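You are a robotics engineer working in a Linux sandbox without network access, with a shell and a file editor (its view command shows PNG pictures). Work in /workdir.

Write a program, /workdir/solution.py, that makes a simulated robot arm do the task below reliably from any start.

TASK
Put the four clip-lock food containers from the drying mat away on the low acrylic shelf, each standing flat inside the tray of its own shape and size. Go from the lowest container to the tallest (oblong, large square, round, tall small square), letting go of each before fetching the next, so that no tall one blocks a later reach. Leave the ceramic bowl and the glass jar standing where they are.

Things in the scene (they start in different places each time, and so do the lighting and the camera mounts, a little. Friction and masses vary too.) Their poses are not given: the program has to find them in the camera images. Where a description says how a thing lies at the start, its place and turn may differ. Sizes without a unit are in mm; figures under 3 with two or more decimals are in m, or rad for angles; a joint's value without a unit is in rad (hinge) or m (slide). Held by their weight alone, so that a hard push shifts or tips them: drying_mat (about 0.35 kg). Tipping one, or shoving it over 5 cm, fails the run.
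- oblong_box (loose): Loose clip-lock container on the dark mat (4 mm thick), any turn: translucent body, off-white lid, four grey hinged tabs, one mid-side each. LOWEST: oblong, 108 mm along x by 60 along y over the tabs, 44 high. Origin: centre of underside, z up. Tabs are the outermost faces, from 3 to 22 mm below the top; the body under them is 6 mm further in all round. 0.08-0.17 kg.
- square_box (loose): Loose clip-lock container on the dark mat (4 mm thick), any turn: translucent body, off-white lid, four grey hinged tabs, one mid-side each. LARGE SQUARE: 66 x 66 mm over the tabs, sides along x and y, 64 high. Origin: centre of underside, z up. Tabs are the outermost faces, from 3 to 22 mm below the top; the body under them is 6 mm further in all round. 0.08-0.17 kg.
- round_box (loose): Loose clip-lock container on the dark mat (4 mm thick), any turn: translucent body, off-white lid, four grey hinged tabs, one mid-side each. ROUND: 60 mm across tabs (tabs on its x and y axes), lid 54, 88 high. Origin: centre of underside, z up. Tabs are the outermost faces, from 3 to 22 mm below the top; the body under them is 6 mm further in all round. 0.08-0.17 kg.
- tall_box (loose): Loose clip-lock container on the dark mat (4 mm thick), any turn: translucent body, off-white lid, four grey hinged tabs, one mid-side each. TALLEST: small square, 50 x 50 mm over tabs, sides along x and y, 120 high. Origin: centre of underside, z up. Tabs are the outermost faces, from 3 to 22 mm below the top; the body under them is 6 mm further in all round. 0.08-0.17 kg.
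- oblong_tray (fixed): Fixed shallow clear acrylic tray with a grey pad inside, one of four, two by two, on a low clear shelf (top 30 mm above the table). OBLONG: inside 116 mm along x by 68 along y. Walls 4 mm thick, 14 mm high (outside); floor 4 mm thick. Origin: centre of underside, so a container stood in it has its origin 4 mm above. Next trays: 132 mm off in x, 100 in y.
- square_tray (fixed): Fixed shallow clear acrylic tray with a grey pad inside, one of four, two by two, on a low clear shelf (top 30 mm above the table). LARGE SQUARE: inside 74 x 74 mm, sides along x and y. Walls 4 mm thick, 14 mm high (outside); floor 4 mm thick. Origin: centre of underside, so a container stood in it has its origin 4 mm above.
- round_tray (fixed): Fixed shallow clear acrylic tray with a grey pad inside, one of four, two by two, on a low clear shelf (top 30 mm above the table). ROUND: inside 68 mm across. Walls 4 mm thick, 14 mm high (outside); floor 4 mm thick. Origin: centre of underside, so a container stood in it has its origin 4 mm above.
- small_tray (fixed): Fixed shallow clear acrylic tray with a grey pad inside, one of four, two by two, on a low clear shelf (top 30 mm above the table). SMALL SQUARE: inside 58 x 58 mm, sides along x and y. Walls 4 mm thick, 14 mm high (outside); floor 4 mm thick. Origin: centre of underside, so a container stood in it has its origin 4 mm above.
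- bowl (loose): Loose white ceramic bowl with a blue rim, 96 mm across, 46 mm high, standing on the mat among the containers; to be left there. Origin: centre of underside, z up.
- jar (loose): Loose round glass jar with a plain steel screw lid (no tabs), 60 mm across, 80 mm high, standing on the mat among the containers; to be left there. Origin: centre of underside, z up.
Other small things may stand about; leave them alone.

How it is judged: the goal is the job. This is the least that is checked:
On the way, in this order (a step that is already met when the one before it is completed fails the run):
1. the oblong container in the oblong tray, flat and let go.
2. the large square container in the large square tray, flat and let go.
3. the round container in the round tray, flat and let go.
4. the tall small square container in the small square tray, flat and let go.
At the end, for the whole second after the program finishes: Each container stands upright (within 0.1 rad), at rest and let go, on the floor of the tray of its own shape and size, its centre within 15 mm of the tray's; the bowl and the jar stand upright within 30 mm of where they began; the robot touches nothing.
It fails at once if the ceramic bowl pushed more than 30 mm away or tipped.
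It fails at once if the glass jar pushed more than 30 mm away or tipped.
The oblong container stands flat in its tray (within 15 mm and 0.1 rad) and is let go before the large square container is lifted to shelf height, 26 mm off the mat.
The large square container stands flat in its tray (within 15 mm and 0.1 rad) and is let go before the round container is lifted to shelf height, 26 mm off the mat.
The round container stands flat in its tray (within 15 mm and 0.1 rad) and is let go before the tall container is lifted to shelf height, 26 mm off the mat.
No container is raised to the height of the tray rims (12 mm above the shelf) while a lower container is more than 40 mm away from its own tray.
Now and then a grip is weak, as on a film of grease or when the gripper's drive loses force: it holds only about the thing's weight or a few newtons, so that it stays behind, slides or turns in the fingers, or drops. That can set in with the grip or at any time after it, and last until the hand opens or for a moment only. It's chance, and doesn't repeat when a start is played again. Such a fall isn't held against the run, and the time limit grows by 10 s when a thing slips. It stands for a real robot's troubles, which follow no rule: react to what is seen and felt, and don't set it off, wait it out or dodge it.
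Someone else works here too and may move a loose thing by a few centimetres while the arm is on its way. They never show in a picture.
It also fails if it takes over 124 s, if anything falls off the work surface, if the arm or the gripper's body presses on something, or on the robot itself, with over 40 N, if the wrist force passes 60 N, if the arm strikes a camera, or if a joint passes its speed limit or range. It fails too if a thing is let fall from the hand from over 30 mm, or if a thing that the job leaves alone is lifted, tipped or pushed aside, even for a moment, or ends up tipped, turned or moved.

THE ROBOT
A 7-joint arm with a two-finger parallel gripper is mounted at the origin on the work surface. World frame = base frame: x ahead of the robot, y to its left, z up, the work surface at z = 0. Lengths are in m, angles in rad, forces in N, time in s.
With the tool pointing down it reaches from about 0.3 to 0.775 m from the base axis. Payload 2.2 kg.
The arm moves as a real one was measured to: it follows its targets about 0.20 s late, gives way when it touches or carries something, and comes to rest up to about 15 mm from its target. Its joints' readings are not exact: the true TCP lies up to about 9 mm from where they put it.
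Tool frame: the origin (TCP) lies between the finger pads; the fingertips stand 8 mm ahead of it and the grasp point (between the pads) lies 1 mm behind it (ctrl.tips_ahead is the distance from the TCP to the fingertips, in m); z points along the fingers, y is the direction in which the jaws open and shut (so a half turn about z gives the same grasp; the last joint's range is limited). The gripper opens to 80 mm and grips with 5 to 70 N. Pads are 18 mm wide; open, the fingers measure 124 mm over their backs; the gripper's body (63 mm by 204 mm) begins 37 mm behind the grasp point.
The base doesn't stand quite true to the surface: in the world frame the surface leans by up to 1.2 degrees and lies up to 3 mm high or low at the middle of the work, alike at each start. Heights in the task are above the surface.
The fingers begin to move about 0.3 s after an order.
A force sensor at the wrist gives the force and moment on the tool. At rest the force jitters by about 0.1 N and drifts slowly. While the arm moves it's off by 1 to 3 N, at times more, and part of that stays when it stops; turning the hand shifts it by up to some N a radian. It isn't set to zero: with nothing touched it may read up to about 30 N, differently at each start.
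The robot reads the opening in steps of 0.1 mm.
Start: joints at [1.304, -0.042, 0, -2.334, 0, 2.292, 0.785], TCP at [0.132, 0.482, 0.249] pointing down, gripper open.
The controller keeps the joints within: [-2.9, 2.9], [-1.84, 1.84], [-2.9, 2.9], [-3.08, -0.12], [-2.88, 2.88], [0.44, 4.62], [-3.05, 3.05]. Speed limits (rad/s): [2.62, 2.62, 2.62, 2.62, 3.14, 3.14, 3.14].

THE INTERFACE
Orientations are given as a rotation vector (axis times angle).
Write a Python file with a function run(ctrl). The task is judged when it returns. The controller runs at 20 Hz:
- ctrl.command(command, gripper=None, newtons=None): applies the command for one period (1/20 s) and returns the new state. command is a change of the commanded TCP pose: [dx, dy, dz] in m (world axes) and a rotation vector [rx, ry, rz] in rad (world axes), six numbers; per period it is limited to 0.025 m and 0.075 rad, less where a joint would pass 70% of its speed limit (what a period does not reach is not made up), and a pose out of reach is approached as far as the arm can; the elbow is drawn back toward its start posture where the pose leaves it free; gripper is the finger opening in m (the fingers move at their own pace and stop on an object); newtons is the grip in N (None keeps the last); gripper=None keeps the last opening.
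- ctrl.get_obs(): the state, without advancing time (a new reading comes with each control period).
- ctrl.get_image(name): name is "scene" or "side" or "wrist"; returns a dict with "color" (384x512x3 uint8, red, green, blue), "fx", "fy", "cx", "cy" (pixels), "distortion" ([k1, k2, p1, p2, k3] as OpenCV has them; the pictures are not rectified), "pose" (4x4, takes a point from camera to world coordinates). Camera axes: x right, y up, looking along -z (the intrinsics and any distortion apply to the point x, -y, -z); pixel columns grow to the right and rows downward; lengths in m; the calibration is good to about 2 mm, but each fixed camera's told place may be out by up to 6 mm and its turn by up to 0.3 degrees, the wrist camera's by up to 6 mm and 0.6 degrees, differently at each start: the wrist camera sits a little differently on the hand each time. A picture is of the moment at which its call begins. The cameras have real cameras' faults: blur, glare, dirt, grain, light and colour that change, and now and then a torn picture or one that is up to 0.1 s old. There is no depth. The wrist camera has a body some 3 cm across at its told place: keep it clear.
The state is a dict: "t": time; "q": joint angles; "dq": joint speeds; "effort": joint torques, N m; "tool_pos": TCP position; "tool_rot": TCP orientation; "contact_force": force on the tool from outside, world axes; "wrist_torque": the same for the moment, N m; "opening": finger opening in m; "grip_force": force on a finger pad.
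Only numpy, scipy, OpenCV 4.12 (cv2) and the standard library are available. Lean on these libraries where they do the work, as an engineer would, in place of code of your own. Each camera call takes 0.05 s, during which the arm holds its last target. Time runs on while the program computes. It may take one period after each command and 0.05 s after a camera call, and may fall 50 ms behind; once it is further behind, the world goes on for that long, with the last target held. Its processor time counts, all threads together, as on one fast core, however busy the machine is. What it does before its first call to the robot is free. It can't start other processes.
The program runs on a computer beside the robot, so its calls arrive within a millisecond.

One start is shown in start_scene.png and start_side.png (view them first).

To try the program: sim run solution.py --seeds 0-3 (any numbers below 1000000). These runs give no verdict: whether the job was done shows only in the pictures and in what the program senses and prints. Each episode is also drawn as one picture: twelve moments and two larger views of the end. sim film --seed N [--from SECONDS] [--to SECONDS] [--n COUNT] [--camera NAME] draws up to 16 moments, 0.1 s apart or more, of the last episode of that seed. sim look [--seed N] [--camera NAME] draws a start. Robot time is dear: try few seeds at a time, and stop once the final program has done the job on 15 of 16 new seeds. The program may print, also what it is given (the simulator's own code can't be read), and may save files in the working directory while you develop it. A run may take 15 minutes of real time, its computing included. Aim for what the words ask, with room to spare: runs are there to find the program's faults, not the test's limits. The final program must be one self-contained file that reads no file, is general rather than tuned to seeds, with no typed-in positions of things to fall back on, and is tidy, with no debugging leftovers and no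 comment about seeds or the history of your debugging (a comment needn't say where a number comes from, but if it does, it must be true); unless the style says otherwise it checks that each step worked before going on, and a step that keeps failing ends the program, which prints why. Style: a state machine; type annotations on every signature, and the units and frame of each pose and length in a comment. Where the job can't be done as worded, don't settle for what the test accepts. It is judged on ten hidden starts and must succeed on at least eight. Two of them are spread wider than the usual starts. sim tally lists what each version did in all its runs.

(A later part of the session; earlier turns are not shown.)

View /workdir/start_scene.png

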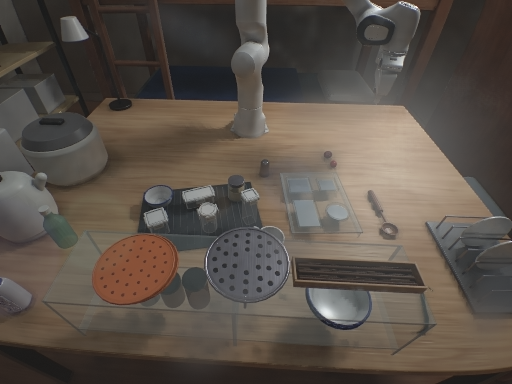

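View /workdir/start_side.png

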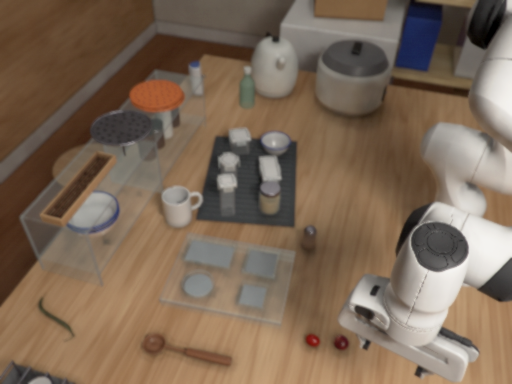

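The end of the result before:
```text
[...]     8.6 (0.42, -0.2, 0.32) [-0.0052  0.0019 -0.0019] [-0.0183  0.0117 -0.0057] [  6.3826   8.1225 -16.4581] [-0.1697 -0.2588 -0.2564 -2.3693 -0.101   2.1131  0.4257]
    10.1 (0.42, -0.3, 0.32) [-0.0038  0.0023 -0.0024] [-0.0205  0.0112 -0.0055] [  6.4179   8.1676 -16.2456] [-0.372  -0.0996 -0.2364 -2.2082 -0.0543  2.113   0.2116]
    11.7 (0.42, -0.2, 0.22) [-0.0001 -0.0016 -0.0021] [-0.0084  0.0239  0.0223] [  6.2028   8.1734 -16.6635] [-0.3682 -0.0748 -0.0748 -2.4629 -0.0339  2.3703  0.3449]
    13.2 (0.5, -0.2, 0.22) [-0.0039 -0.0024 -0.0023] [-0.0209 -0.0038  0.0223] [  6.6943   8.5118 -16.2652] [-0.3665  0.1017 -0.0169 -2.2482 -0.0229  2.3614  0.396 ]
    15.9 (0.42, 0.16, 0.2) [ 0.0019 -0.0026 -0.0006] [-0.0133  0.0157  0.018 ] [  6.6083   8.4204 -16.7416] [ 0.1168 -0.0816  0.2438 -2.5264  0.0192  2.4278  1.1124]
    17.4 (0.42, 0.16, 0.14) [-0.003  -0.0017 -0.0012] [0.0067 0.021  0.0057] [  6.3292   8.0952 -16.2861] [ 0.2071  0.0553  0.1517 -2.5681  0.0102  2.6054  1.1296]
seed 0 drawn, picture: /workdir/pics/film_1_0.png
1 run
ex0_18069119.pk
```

```bash
cd /workdir; cat > mont.py <<'E'
import cv2,numpy as np
def mont(ims,path,cols=3):
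    ims=list(ims)
    while len(ims)%cols: ims.append(np.zeros_like(ims[0]))
    cv2.imwrite(path,np.vstack([np.hstack(ims[i:i+cols]) for i in range(0,len(ims),cols)])[:,:,::-1])
E
python3 -c "
import pickle,glob
from mont import *
rec,log=pickle.load(open(glob.glob('data/ex0*')[0],'rb'))
mont([r[2]['color'] for r in rec[3::2]],'m.png')
np.set_printoptions(precision=4,suppress=True,linewidth=150)
for p,o in log[-75:]: print(round(o['t'],2),p,o['tool_pos']-p,o['contact_force'])
"
```

View /workdir/m.png

View /workdir/pics/film_1_0.png

```text
13.6 [ 0.4941 -0.1733  0.2185] [ 0.0029 -0.0259 -0.001 ] [  6.1744   7.7203 -17.0782]
13.65 [ 0.4921 -0.1645  0.218 ] [ 0.0058 -0.0319 -0.0007] [  5.7625   7.2392 -16.6407]
13.7 [ 0.4899 -0.1546  0.2175] [ 0.0088 -0.0374 -0.0009] [  6.5209   7.1048 -16.3312]
13.75 [ 0.4875 -0.1438  0.2169] [ 0.0117 -0.0421 -0.0016] [  6.4634   7.782  -15.9268]
13.8 [ 0.4849 -0.1321  0.2162] [ 0.0143 -0.0461 -0.0026] [  5.8619   5.646  -15.291 ]
13.85 [ 0.4822 -0.1197  0.2155] [ 0.0165 -0.0492 -0.0036] [  5.7502   7.5166 -15.9709]
13.9 [ 0.4793 -0.1067  0.2148] [ 0.0183 -0.0516 -0.0043] [  5.5155   6.3911 -16.397 ]
13.95 [ 0.4762 -0.0931  0.2141] [ 0.0197 -0.0534 -0.0048] [  4.7997   7.2448 -15.8434]
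14.0 [ 0.4731 -0.079   0.2133] [ 0.0208 -0.0548 -0.0048] [  6.0054   8.6946 -14.815 ]
14.05 [ 0.4699 -0.0646  0.2125] [ 0.0218 -0.0558 -0.0046] [  5.965    8.8503 -16.455 ]
14.1 [ 0.4666 -0.0499  0.2117] [ 0.0227 -0.0564 -0.0043] [  6.0222   8.8712 -14.5047]
14.15 [ 0.4633 -0.035   0.2108] [ 0.0233 -0.0568 -0.0039] [  6.2987  10.1037 -16.6443]
14.2 [ 0.46 -0.02  0.21] [ 0.0236 -0.0568 -0.0035] [  6.3715   8.626  -16.3884]
14.25 [ 0.4567 -0.005   0.2092] [ 0.0236 -0.0565 -0.0031] [  7.1859   7.6794 -17.1377]
14.3 [0.4534 0.0099 0.2083] [ 0.0234 -0.0559 -0.0028] [  6.6246   9.1178 -16.0672]
14.35 [0.4501 0.0246 0.2075] [ 0.023  -0.0551 -0.0026] [  6.8808   8.5695 -16.6742]
14.4 [0.4469 0.039  0.2067] [ 0.0224 -0.054  -0.0024] [  7.3153   6.4677 -16.9137]
14.45 [0.4438 0.0531 0.2059] [ 0.0217 -0.0527 -0.0022] [  6.3371   9.0055 -17.4706]
14.5 [0.4407 0.0667 0.2052] [ 0.0208 -0.0511 -0.0021] [  7.0257   9.6779 -15.5011]
14.55 [0.4378 0.0797 0.2045] [ 0.0197 -0.0493 -0.002 ] [  7.4282   8.5958 -16.9507]
14.6 [0.4351 0.0921 0.2038] [ 0.0186 -0.0473 -0.0019] [  6.1787   9.2209 -16.4084]
14.65 [0.4325 0.1037 0.2031] [ 0.0175 -0.045  -0.0018] [  5.7322   7.933  -15.9489]
14.7 [0.4301 0.1146 0.2025] [ 0.0162 -0.0424 -0.0017] [  6.4365   8.8867 -17.5222]
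14.75 [0.4279 0.1245 0.202 ] [ 0.015  -0.0396 -0.0017] [  6.14    8.236 -16.242]
14.8 [0.4259 0.1333 0.2015] [ 0.0136 -0.0366 -0.0017] [  6.0824   8.7368 -15.4421]
14.85 [0.4242 0.1411 0.2011] [ 0.0123 -0.0332 -0.0017] [  5.3074   9.043  -17.5837]
14.9 [0.4227 0.1477 0.2007] [ 0.011  -0.0296 -0.0017] [  5.1755   8.1678 -17.4459]
14.95 [0.4216 0.1529 0.2004] [ 0.0095 -0.0257 -0.0016] [  5.5718   8.3653 -16.8397]
15.0 [0.4207 0.1568 0.2002] [ 0.008  -0.0215 -0.0014] [  5.6196   8.3631 -17.2025]
15.05 [0.4202 0.1592 0.2   ] [ 0.0065 -0.0169 -0.0013] [  5.6048   8.2465 -15.6526]
15.1 [0.42 0.16 0.2 ] [ 0.0048 -0.012  -0.0012] [  5.8082  10.1902 -15.7104]
15.15 [0.42 0.16 0.2 ] [ 0.0034 -0.0076 -0.0012] [  5.2474   9.6606 -16.7092]
15.2 [0.42 0.16 0.2 ] [ 0.0023 -0.0045 -0.0011] [  6.4096   8.6846 -16.5231]
15.25 [0.42 0.16 0.2 ] [ 0.0016 -0.0024 -0.0011] [  6.4584   9.2019 -16.5502]
15.3 [0.42 0.16 0.2 ] [ 0.0012 -0.0014 -0.0011] [  6.2268   8.6336 -16.726 ]
15.35 [0.42 0.16 0.2 ] [ 0.0011 -0.0011 -0.0011] [  6.4113   8.353  -16.596 ]
15.4 [0.42 0.16 0.2 ] [ 0.0012 -0.0013 -0.0011] [  6.4328   8.2849 -16.4385]
15.45 [0.42 0.16 0.2 ] [ 0.0014 -0.0018 -0.001 ] [  6.6837   8.5738 -16.3386]
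15.5 [0.42 0.16 0.2 ] [ 0.0016 -0.0023 -0.001 ] [  6.4488   7.9664 -16.3972]
15.55 [0.42 0.16 0.2 ] [ 0.0018 -0.0027 -0.0009] [  6.2994   7.6868 -16.8872]
15.6 [0.42 0.16 0.2 ] [ 0.0019 -0.003  -0.0009] [  6.6344   7.7432 -16.5134]
15.65 [0.42 0.16 0.2 ] [ 0.002  -0.0031 -0.0008] [  6.8593   7.8975 -16.7025]
15.7 [0.42 0.16 0.2 ] [ 0.002  -0.0031 -0.0008] [  6.637    8.2714 -16.5562]
15.75 [0.42 0.16 0.2 ] [ 0.0019 -0.003  -0.0007] [  6.8931   8.1533 -16.7309]
15.8 [0.42 0.16 0.2 ] [ 0.0019 -0.0029 -0.0007] [  6.6155   8.471  -16.7698]
15.85 [0.42 0.16 0.2 ] [ 0.0019 -0.0028 -0.0007] [  6.5553   8.4597 -16.6249]
15.9 [0.42 0.16 0.2 ] [ 0.0019 -0.0026 -0.0006] [  6.6083   8.4204 -16.7416]
16.05 [0.42   0.16   0.1988] [ 0.0018 -0.0024  0.0007] [  6.4049   8.3934 -16.7002]
16.1 [0.42   0.16   0.1956] [ 0.0018 -0.0024  0.0039] [  6.7626   8.6012 -16.5051]
16.15 [0.42   0.16   0.1906] [ 0.0018 -0.0024  0.0088] [  6.6053   8.5203 -16.7048]
16.2 [0.42   0.16   0.1844] [ 0.0017 -0.0024  0.0147] [  6.608    8.2157 -16.573 ]
16.25 [0.42   0.16   0.1774] [ 0.0016 -0.0024  0.0208] [  6.7728   7.9324 -15.7424]
16.3 [0.42 0.16 0.17] [ 0.0013 -0.0024  0.0261] [  6.668    7.6933 -15.8998]
16.35 [0.42   0.16   0.1626] [ 0.0008 -0.0023  0.0301] [  6.4953   7.6207 -15.6017]
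16.4 [0.42   0.16   0.1556] [ 0.0002 -0.0022  0.0324] [  5.2184   7.4926 -15.2853]
16.45 [0.42   0.16   0.1494] [-0.0004 -0.0021  0.0326] [  5.2174   7.5554 -15.853 ]
16.5 [0.42   0.16   0.1444] [-0.0011 -0.0019  0.0308] [  6.504    8.5006 -15.8806]
16.55 [0.42   0.16   0.1412] [-0.0017 -0.0018  0.0269] [  5.7008   8.6266 -16.8106]
16.6 [0.42 0.16 0.14] [-0.0021 -0.0018  0.021 ] [  5.736    7.892  -16.7606]
16.65 [0.42 0.16 0.14] [-0.0024 -0.0018  0.0145] [  6.3557   8.1256 -16.8429]
16.7 [0.42 0.16 0.14] [-0.0026 -0.0019  0.009 ] [  5.8031   9.176  -17.3145]
16.75 [0.42 0.16 0.14] [-0.0027 -0.0019  0.0046] [  6.1821   8.5577 -17.0478]
16.8 [0.42 0.16 0.14] [-0.0029 -0.002   0.0016] [  6.8486   8.5537 -17.2558]
16.85 [0.42 0.16 0.14] [-0.0031 -0.0021 -0.0003] [  6.6881   8.1843 -16.6869]
16.9 [0.42 0.16 0.14] [-0.0031 -0.0021 -0.0011] [  7.0513   8.2863 -16.7441]
16.95 [0.42 0.16 0.14] [-0.0031 -0.002  -0.0012] [  6.5481   7.8511 -16.4471]
17.0 [0.42 0.16 0.14] [-0.0031 -0.0019 -0.0012] [  6.5535   8.0017 -16.4926]
17.05 [0.42 0.16 0.14] [-0.003  -0.0018 -0.0012] [  6.6979   7.9971 -16.3236]
17.1 [0.42 0.16 0.14] [-0.0031 -0.0017 -0.0012] [  6.7537   8.374  -16.1346]
17.15 [0.42 0.16 0.14] [-0.0031 -0.0016 -0.0012] [  6.3561   8.1723 -16.2427]
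17.2 [0.42 0.16 0.14] [-0.0031 -0.0016 -0.0012] [  6.6429   8.0838 -16.2925]
17.25 [0.42 0.16 0.14] [-0.0031 -0.0016 -0.0012] [  6.2626   8.3137 -16.3177]
17.3 [0.42 0.16 0.14] [-0.0031 -0.0016 -0.0012] [  6.3749   8.1053 -16.3752]
17.35 [0.42 0.16 0.14] [-0.0031 -0.0016 -0.0012] [  6.5915   8.1494 -16.5445]
17.4 [0.42 0.16 0.14] [-0.003  -0.0017 -0.0012] [  6.3292   8.0952 -16.2861]
```

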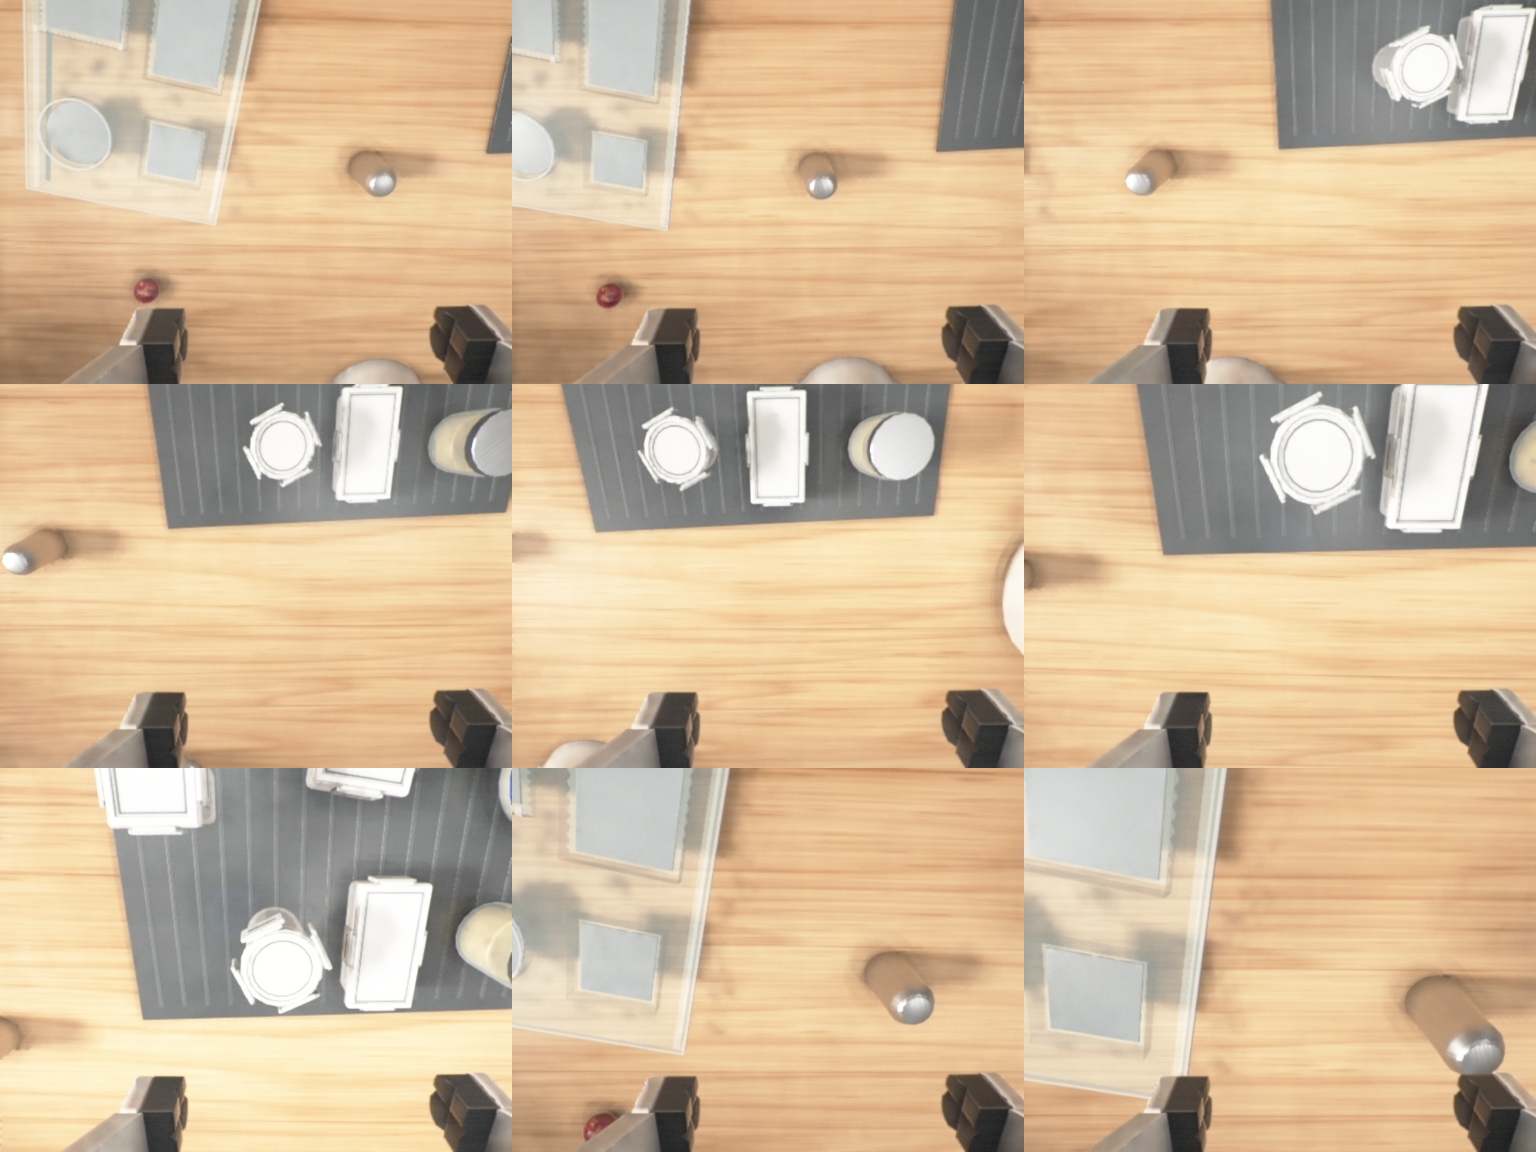

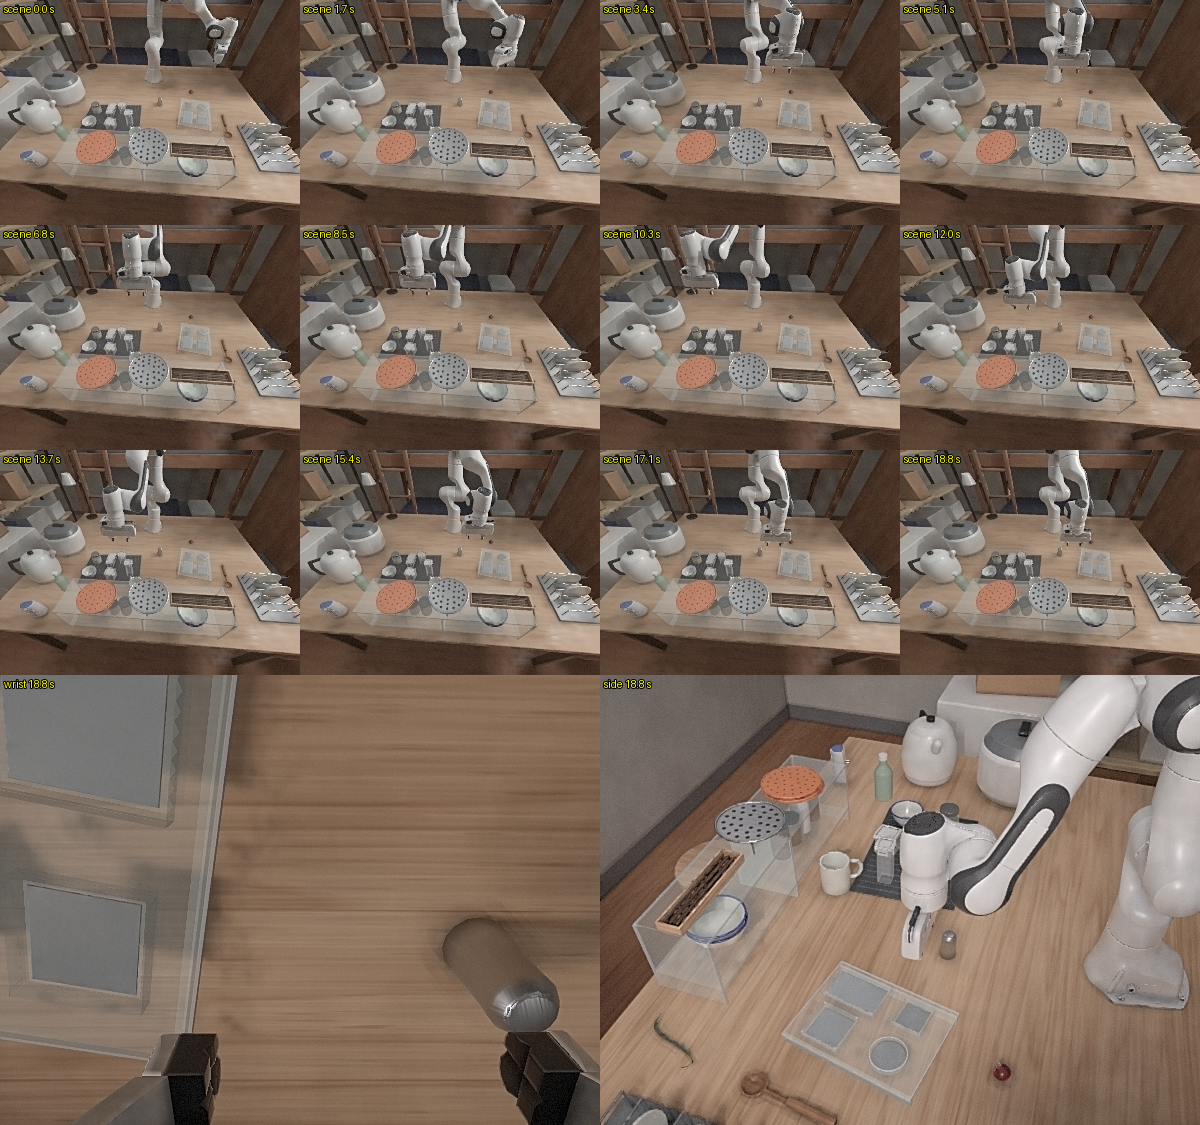

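```bash
cd /workdir; mkdir -p looks; for s in $(seq 0 11); do for c in side wrist; do f=$(sim look --seed $s --camera $c | awk '{print $2}'); cp $f looks/${c}_$s.png; done; done
python3 -c "
from mont import *
mont([cv2.resize(cv2.imread(f'looks/side_{i}.png')[70:350,110:370,::-1],None,fx=1.6,fy=1.6,interpolation=cv2.INTER_CUBIC) for i in range(12)],'m.png',4)
mont([cv2.resize(cv2.imread(f'looks/wrist_{i}.png')[270:,:,::-1],None,fx=1.5,fy=1.5,interpolation=cv2.INTER_CUBIC) for i in range(12)],'m2.png',2)
import pickle,glob
from scipy.spatial.transform import Rotation as R
rec,log=pickle.load(open(glob.glob('data/ex0*')[0],'rb'))
np.set_printoptions(precision=4,suppress=True,linewidth=150)
for n,o,im in rec[2::2]:
    T=np.eye(4);T[:3,:3]=R.from_rotvec(o['tool_rot']).as_matrix();T[:3,3]=o['tool_pos']
    print((np.linalg.inv(T)@im['pose'])[:3].ravel())
a=cv2.resize(rec[13][2]['color'][:170,200:],None,fx=4,fy=4,interpolation=cv2.INTER_CUBIC)
b=cv2.resize(rec[13][2]['color'][290:,100:],None,fx=3,fy=3,interpolation=cv2.INTER_CUBIC)
cv2.imwrite('m3.png',np.vstack([a[:,:1236],b])[:,:,::-1])
"
```

View /workdir/m.png

View /workdir/m2.png

View /workdir/m3.png

```text
[ 0.0003  0.9357  0.3528  0.076   1.     -0.0003  0.     -0.0148  0.0001  0.3528 -0.9357 -0.0846]
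[ 0.0003  0.9357  0.3528  0.076   1.     -0.0003  0.     -0.0148  0.0001  0.3528 -0.9357 -0.0846]
[ 0.0003  0.9357  0.3528  0.076   1.     -0.0003  0.     -0.0148  0.0001  0.3528 -0.9357 -0.0846]
[ 0.0003  0.9357  0.3528  0.076   1.     -0.0003  0.     -0.0148  0.0001  0.3528 -0.9357 -0.0846]
[ 0.0003  0.9357  0.3528  0.076   1.     -0.0003  0.     -0.0148  0.0001  0.3528 -0.9357 -0.0846]
[ 0.0003  0.9357  0.3528  0.076   1.     -0.0003  0.     -0.0148  0.0001  0.3528 -0.9357 -0.0846]
[ 0.0003  0.9357  0.3528  0.076   1.     -0.0003  0.     -0.0148  0.0001  0.3528 -0.9357 -0.0846]
[ 0.0003  0.9357  0.3528  0.076   1.     -0.0003  0.     -0.0148  0.0001  0.3528 -0.9357 -0.0846]
[ 0.0003  0.9357  0.3528  0.076   1.     -0.0003  0.     -0.0148  0.0001  0.3528 -0.9357 -0.0846]
[ 0.0003  0.9357  0.3528  0.076   1.     -0.0003  0.     -0.0148  0.0001  0.3528 -0.9357 -0.0846]
```

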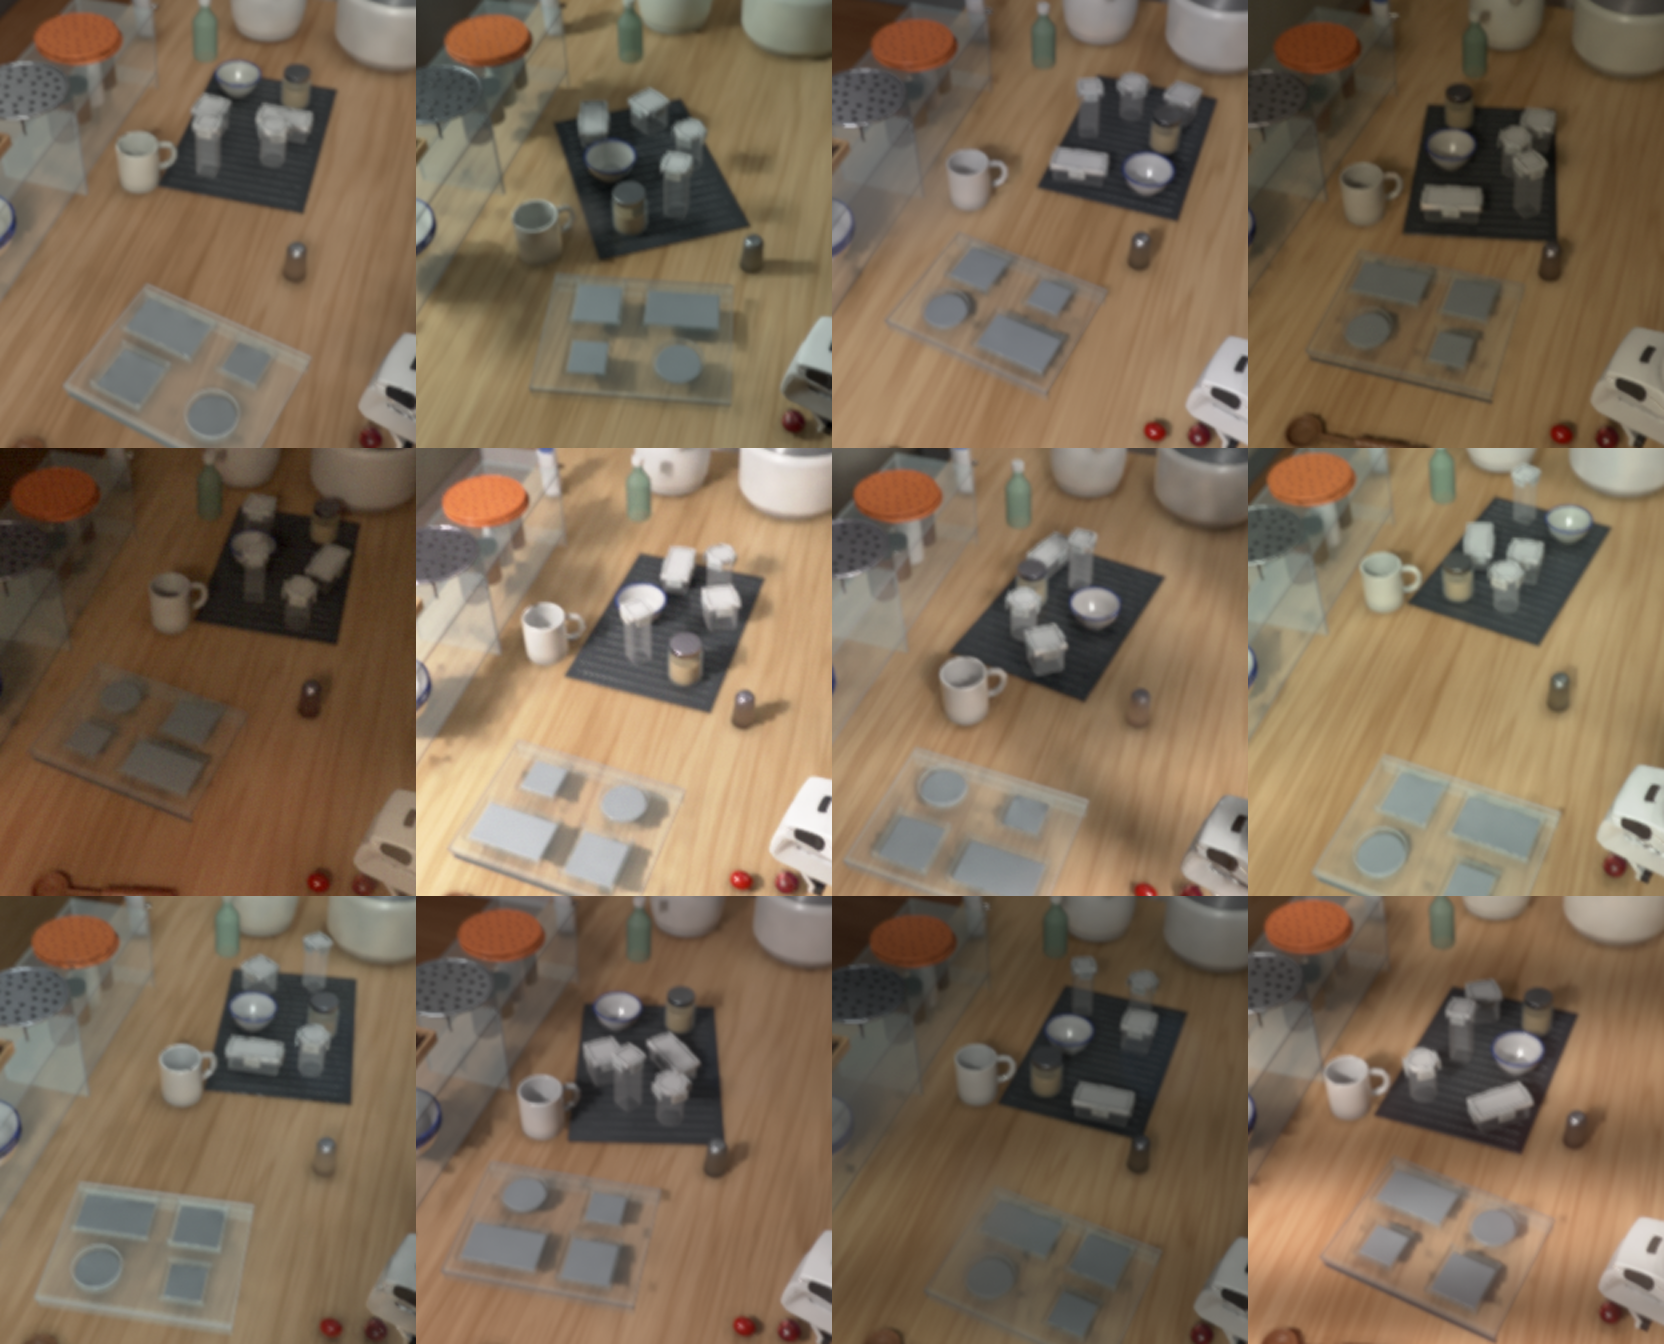

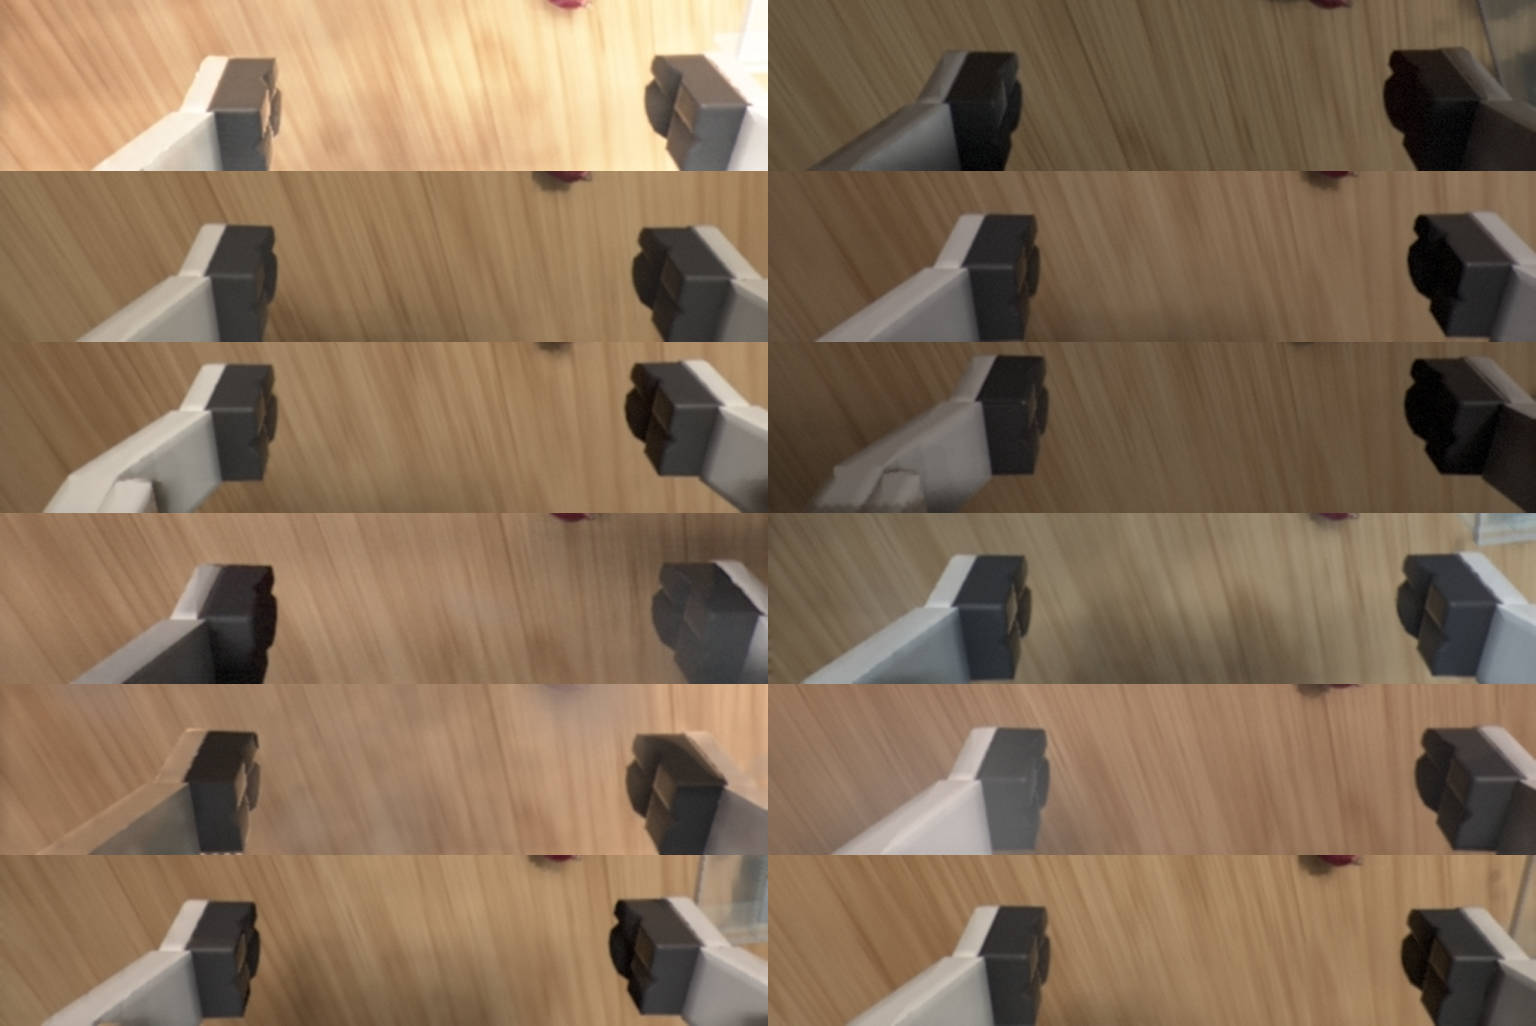

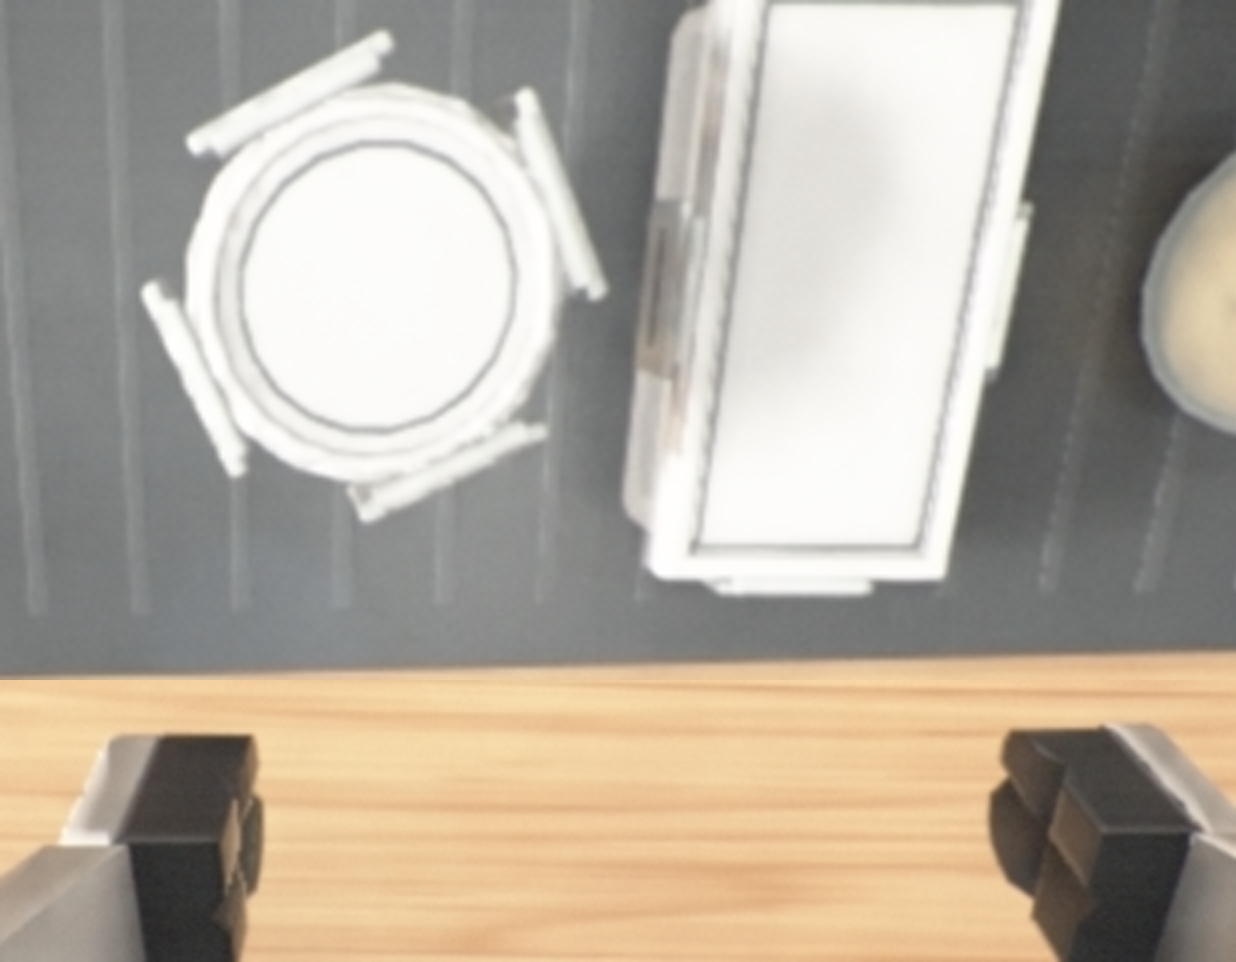

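```bash
cd /workdir; cat > ex1.py <<'E'
import numpy as np, pickle, time
from scipy.spatial.transform import Rotation as R
def run(ctrl):
    np.set_printoptions(precision=4,suppress=True,linewidth=150)
    o=ctrl.get_obs()
    rec=[]
    def snap(n):
        o=ctrl.get_obs(); im=ctrl.get_image(n); rec.append((n,o,im)); return im
    for n in ['scene','side','wrist']:
        im=snap(n)
    T=np.eye(4);T[:3,:3]=R.from_rotvec(o['tool_rot']).as_matrix();T[:3,3]=o['tool_pos']
    X=np.linalg.inv(T)@im['pose']; print(X[:3].ravel(),im['fx'],im['cx'],im['distortion'])
    p=np.array(o['tool_pos']);r=R.from_rotvec(o['tool_rot'])
    log=[]
    def go(cp,v=0.35):
        nonlocal p,r
        tr=R.from_euler('y',-0.36)*R.from_euler('x',np.pi)
        tp=np.array(cp)-tr.apply(X[:3,3])
        d=np.array(tp)-p; w=(tr*r.inv()).as_rotvec()
        n=int(max(np.linalg.norm(d)/v,np.linalg.norm(w)/0.9,0.4)*1.5*20)
        s=np.linspace(0,1,n+1); s=s*s*(3-2*s)
        for k in np.diff(s):
            o=ctrl.command(np.r_[d*k,w*k]); p=p+d*k; log.append((p.copy(),o))
        p=np.array(tp,float);r=tr
        for k in range(9):
            o=ctrl.command(np.zeros(6)); log.append((p.copy(),o))
        snap('wrist');snap('wrist')
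    for tp in [(.54,.27,.44),(.54,.12,.44),(.54,-.08,.46),(.47,-.22,.46),(.54,-.36,.46),(.6,-.22,.46)]:
        go(tp)
    snap('scene');snap('side')
    pickle.dump((rec,log),open(f'data/ex1_{int(time.time()*1000)}.pk','wb'))
E
for s in 1 2 4 6 9 10; do sim run ex1.py --seeds $s | grep -v drawn; mv data/ex1_1* data/s$s.pk; done
python3 -c "
import pickle,glob
from mont import *
ims=[]
for s in [1,2,4,6,9,10]:
    rec,log=pickle.load(open(f'data/s{s}.pk','rb'))
    ims+=[rec[i][2]['color'] for i in (3,7,9,11)]
mont(ims[:12],'m.png',4);mont(ims[12:],'m2.png',4)
"
```

View /workdir/m.png

View /workdir/m2.png

```text
seed 1: ran (10.45 s)
  peaks (forces smoothed over 0.04 s; joint_speed as a share of its limit): {'wrist_N': 2.74, 'joint_speed': 0.38}
  printed:
    [ 0.0003  0.9357  0.3528  0.076   1.     -0.0003  0.     -0.0148  0.0001  0.3528 -0.9357 -0.0846] 345.92 256.3 [-0.028   0.0185  0.      0.      0.    ]
1 run
seed 2: ran (10.45 s)
  peaks (forces smoothed over 0.04 s; joint_speed as a share of its limit): {'wrist_N': 2.75, 'joint_speed': 0.38}
  printed:
    [ 0.0003  0.9357  0.3528  0.076   1.     -0.0003  0.     -0.0148  0.0001  0.3528 -0.9357 -0.0846] 345.92 256.3 [-0.028   0.0185  0.      0.      0.    ]
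1 run
seed 4: ran (10.45 s)
  peaks (forces smoothed over 0.04 s; joint_speed as a share of its limit): {'wrist_N': 2.74, 'joint_speed': 0.38}
  printed:
    [ 0.0003  0.9357  0.3528  0.076   1.     -0.0003  0.     -0.0148  0.0001  0.3528 -0.9357 -0.0846] 345.92 256.3 [-0.028   0.0185  0.      0.      0.    ]
1 run
seed 6: ran (10.45 s)
  peaks (forces smoothed over 0.04 s; joint_speed as a share of its limit): {'wrist_N': 2.74, 'joint_speed': 0.38}
  printed:
    [ 0.0003  0.9357  0.3528  0.076   1.     -0.0003  0.     -0.0148  0.0001  0.3528 -0.9357 -0.0846] 345.92 256.3 [-0.028   0.0185  0.      0.      0.    ]
1 run
seed 9: ran (10.45 s)
  peaks (forces smoothed over 0.04 s; joint_speed as a share of its limit): {'wrist_N': 2.75, 'joint_speed': 0.38}
  printed:
    [ 0.0003  0.9357  0.3528  0.076   1.     -0.0003  0.     -0.0148  0.0001  0.3528 -0.9357 -0.0846] 345.92 256.3 [-0.028   0.0185  0.      0.      0.    ]
1 run
seed 10: ran (10.45 s)
  peaks (forces smoothed over 0.04 s; joint_speed as a share of its limit): {'wrist_N': 2.74, 'joint_speed': 0.38}
  printed:
    [ 0.0003  0.9357  0.3528  0.076   1.     -0.0003  0.     -0.0148  0.0001  0.3528 -0.9357 -0.0846] 345.92 256.3 [-0.028   0.0185  0.      0.      0.    ]
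1 run
```

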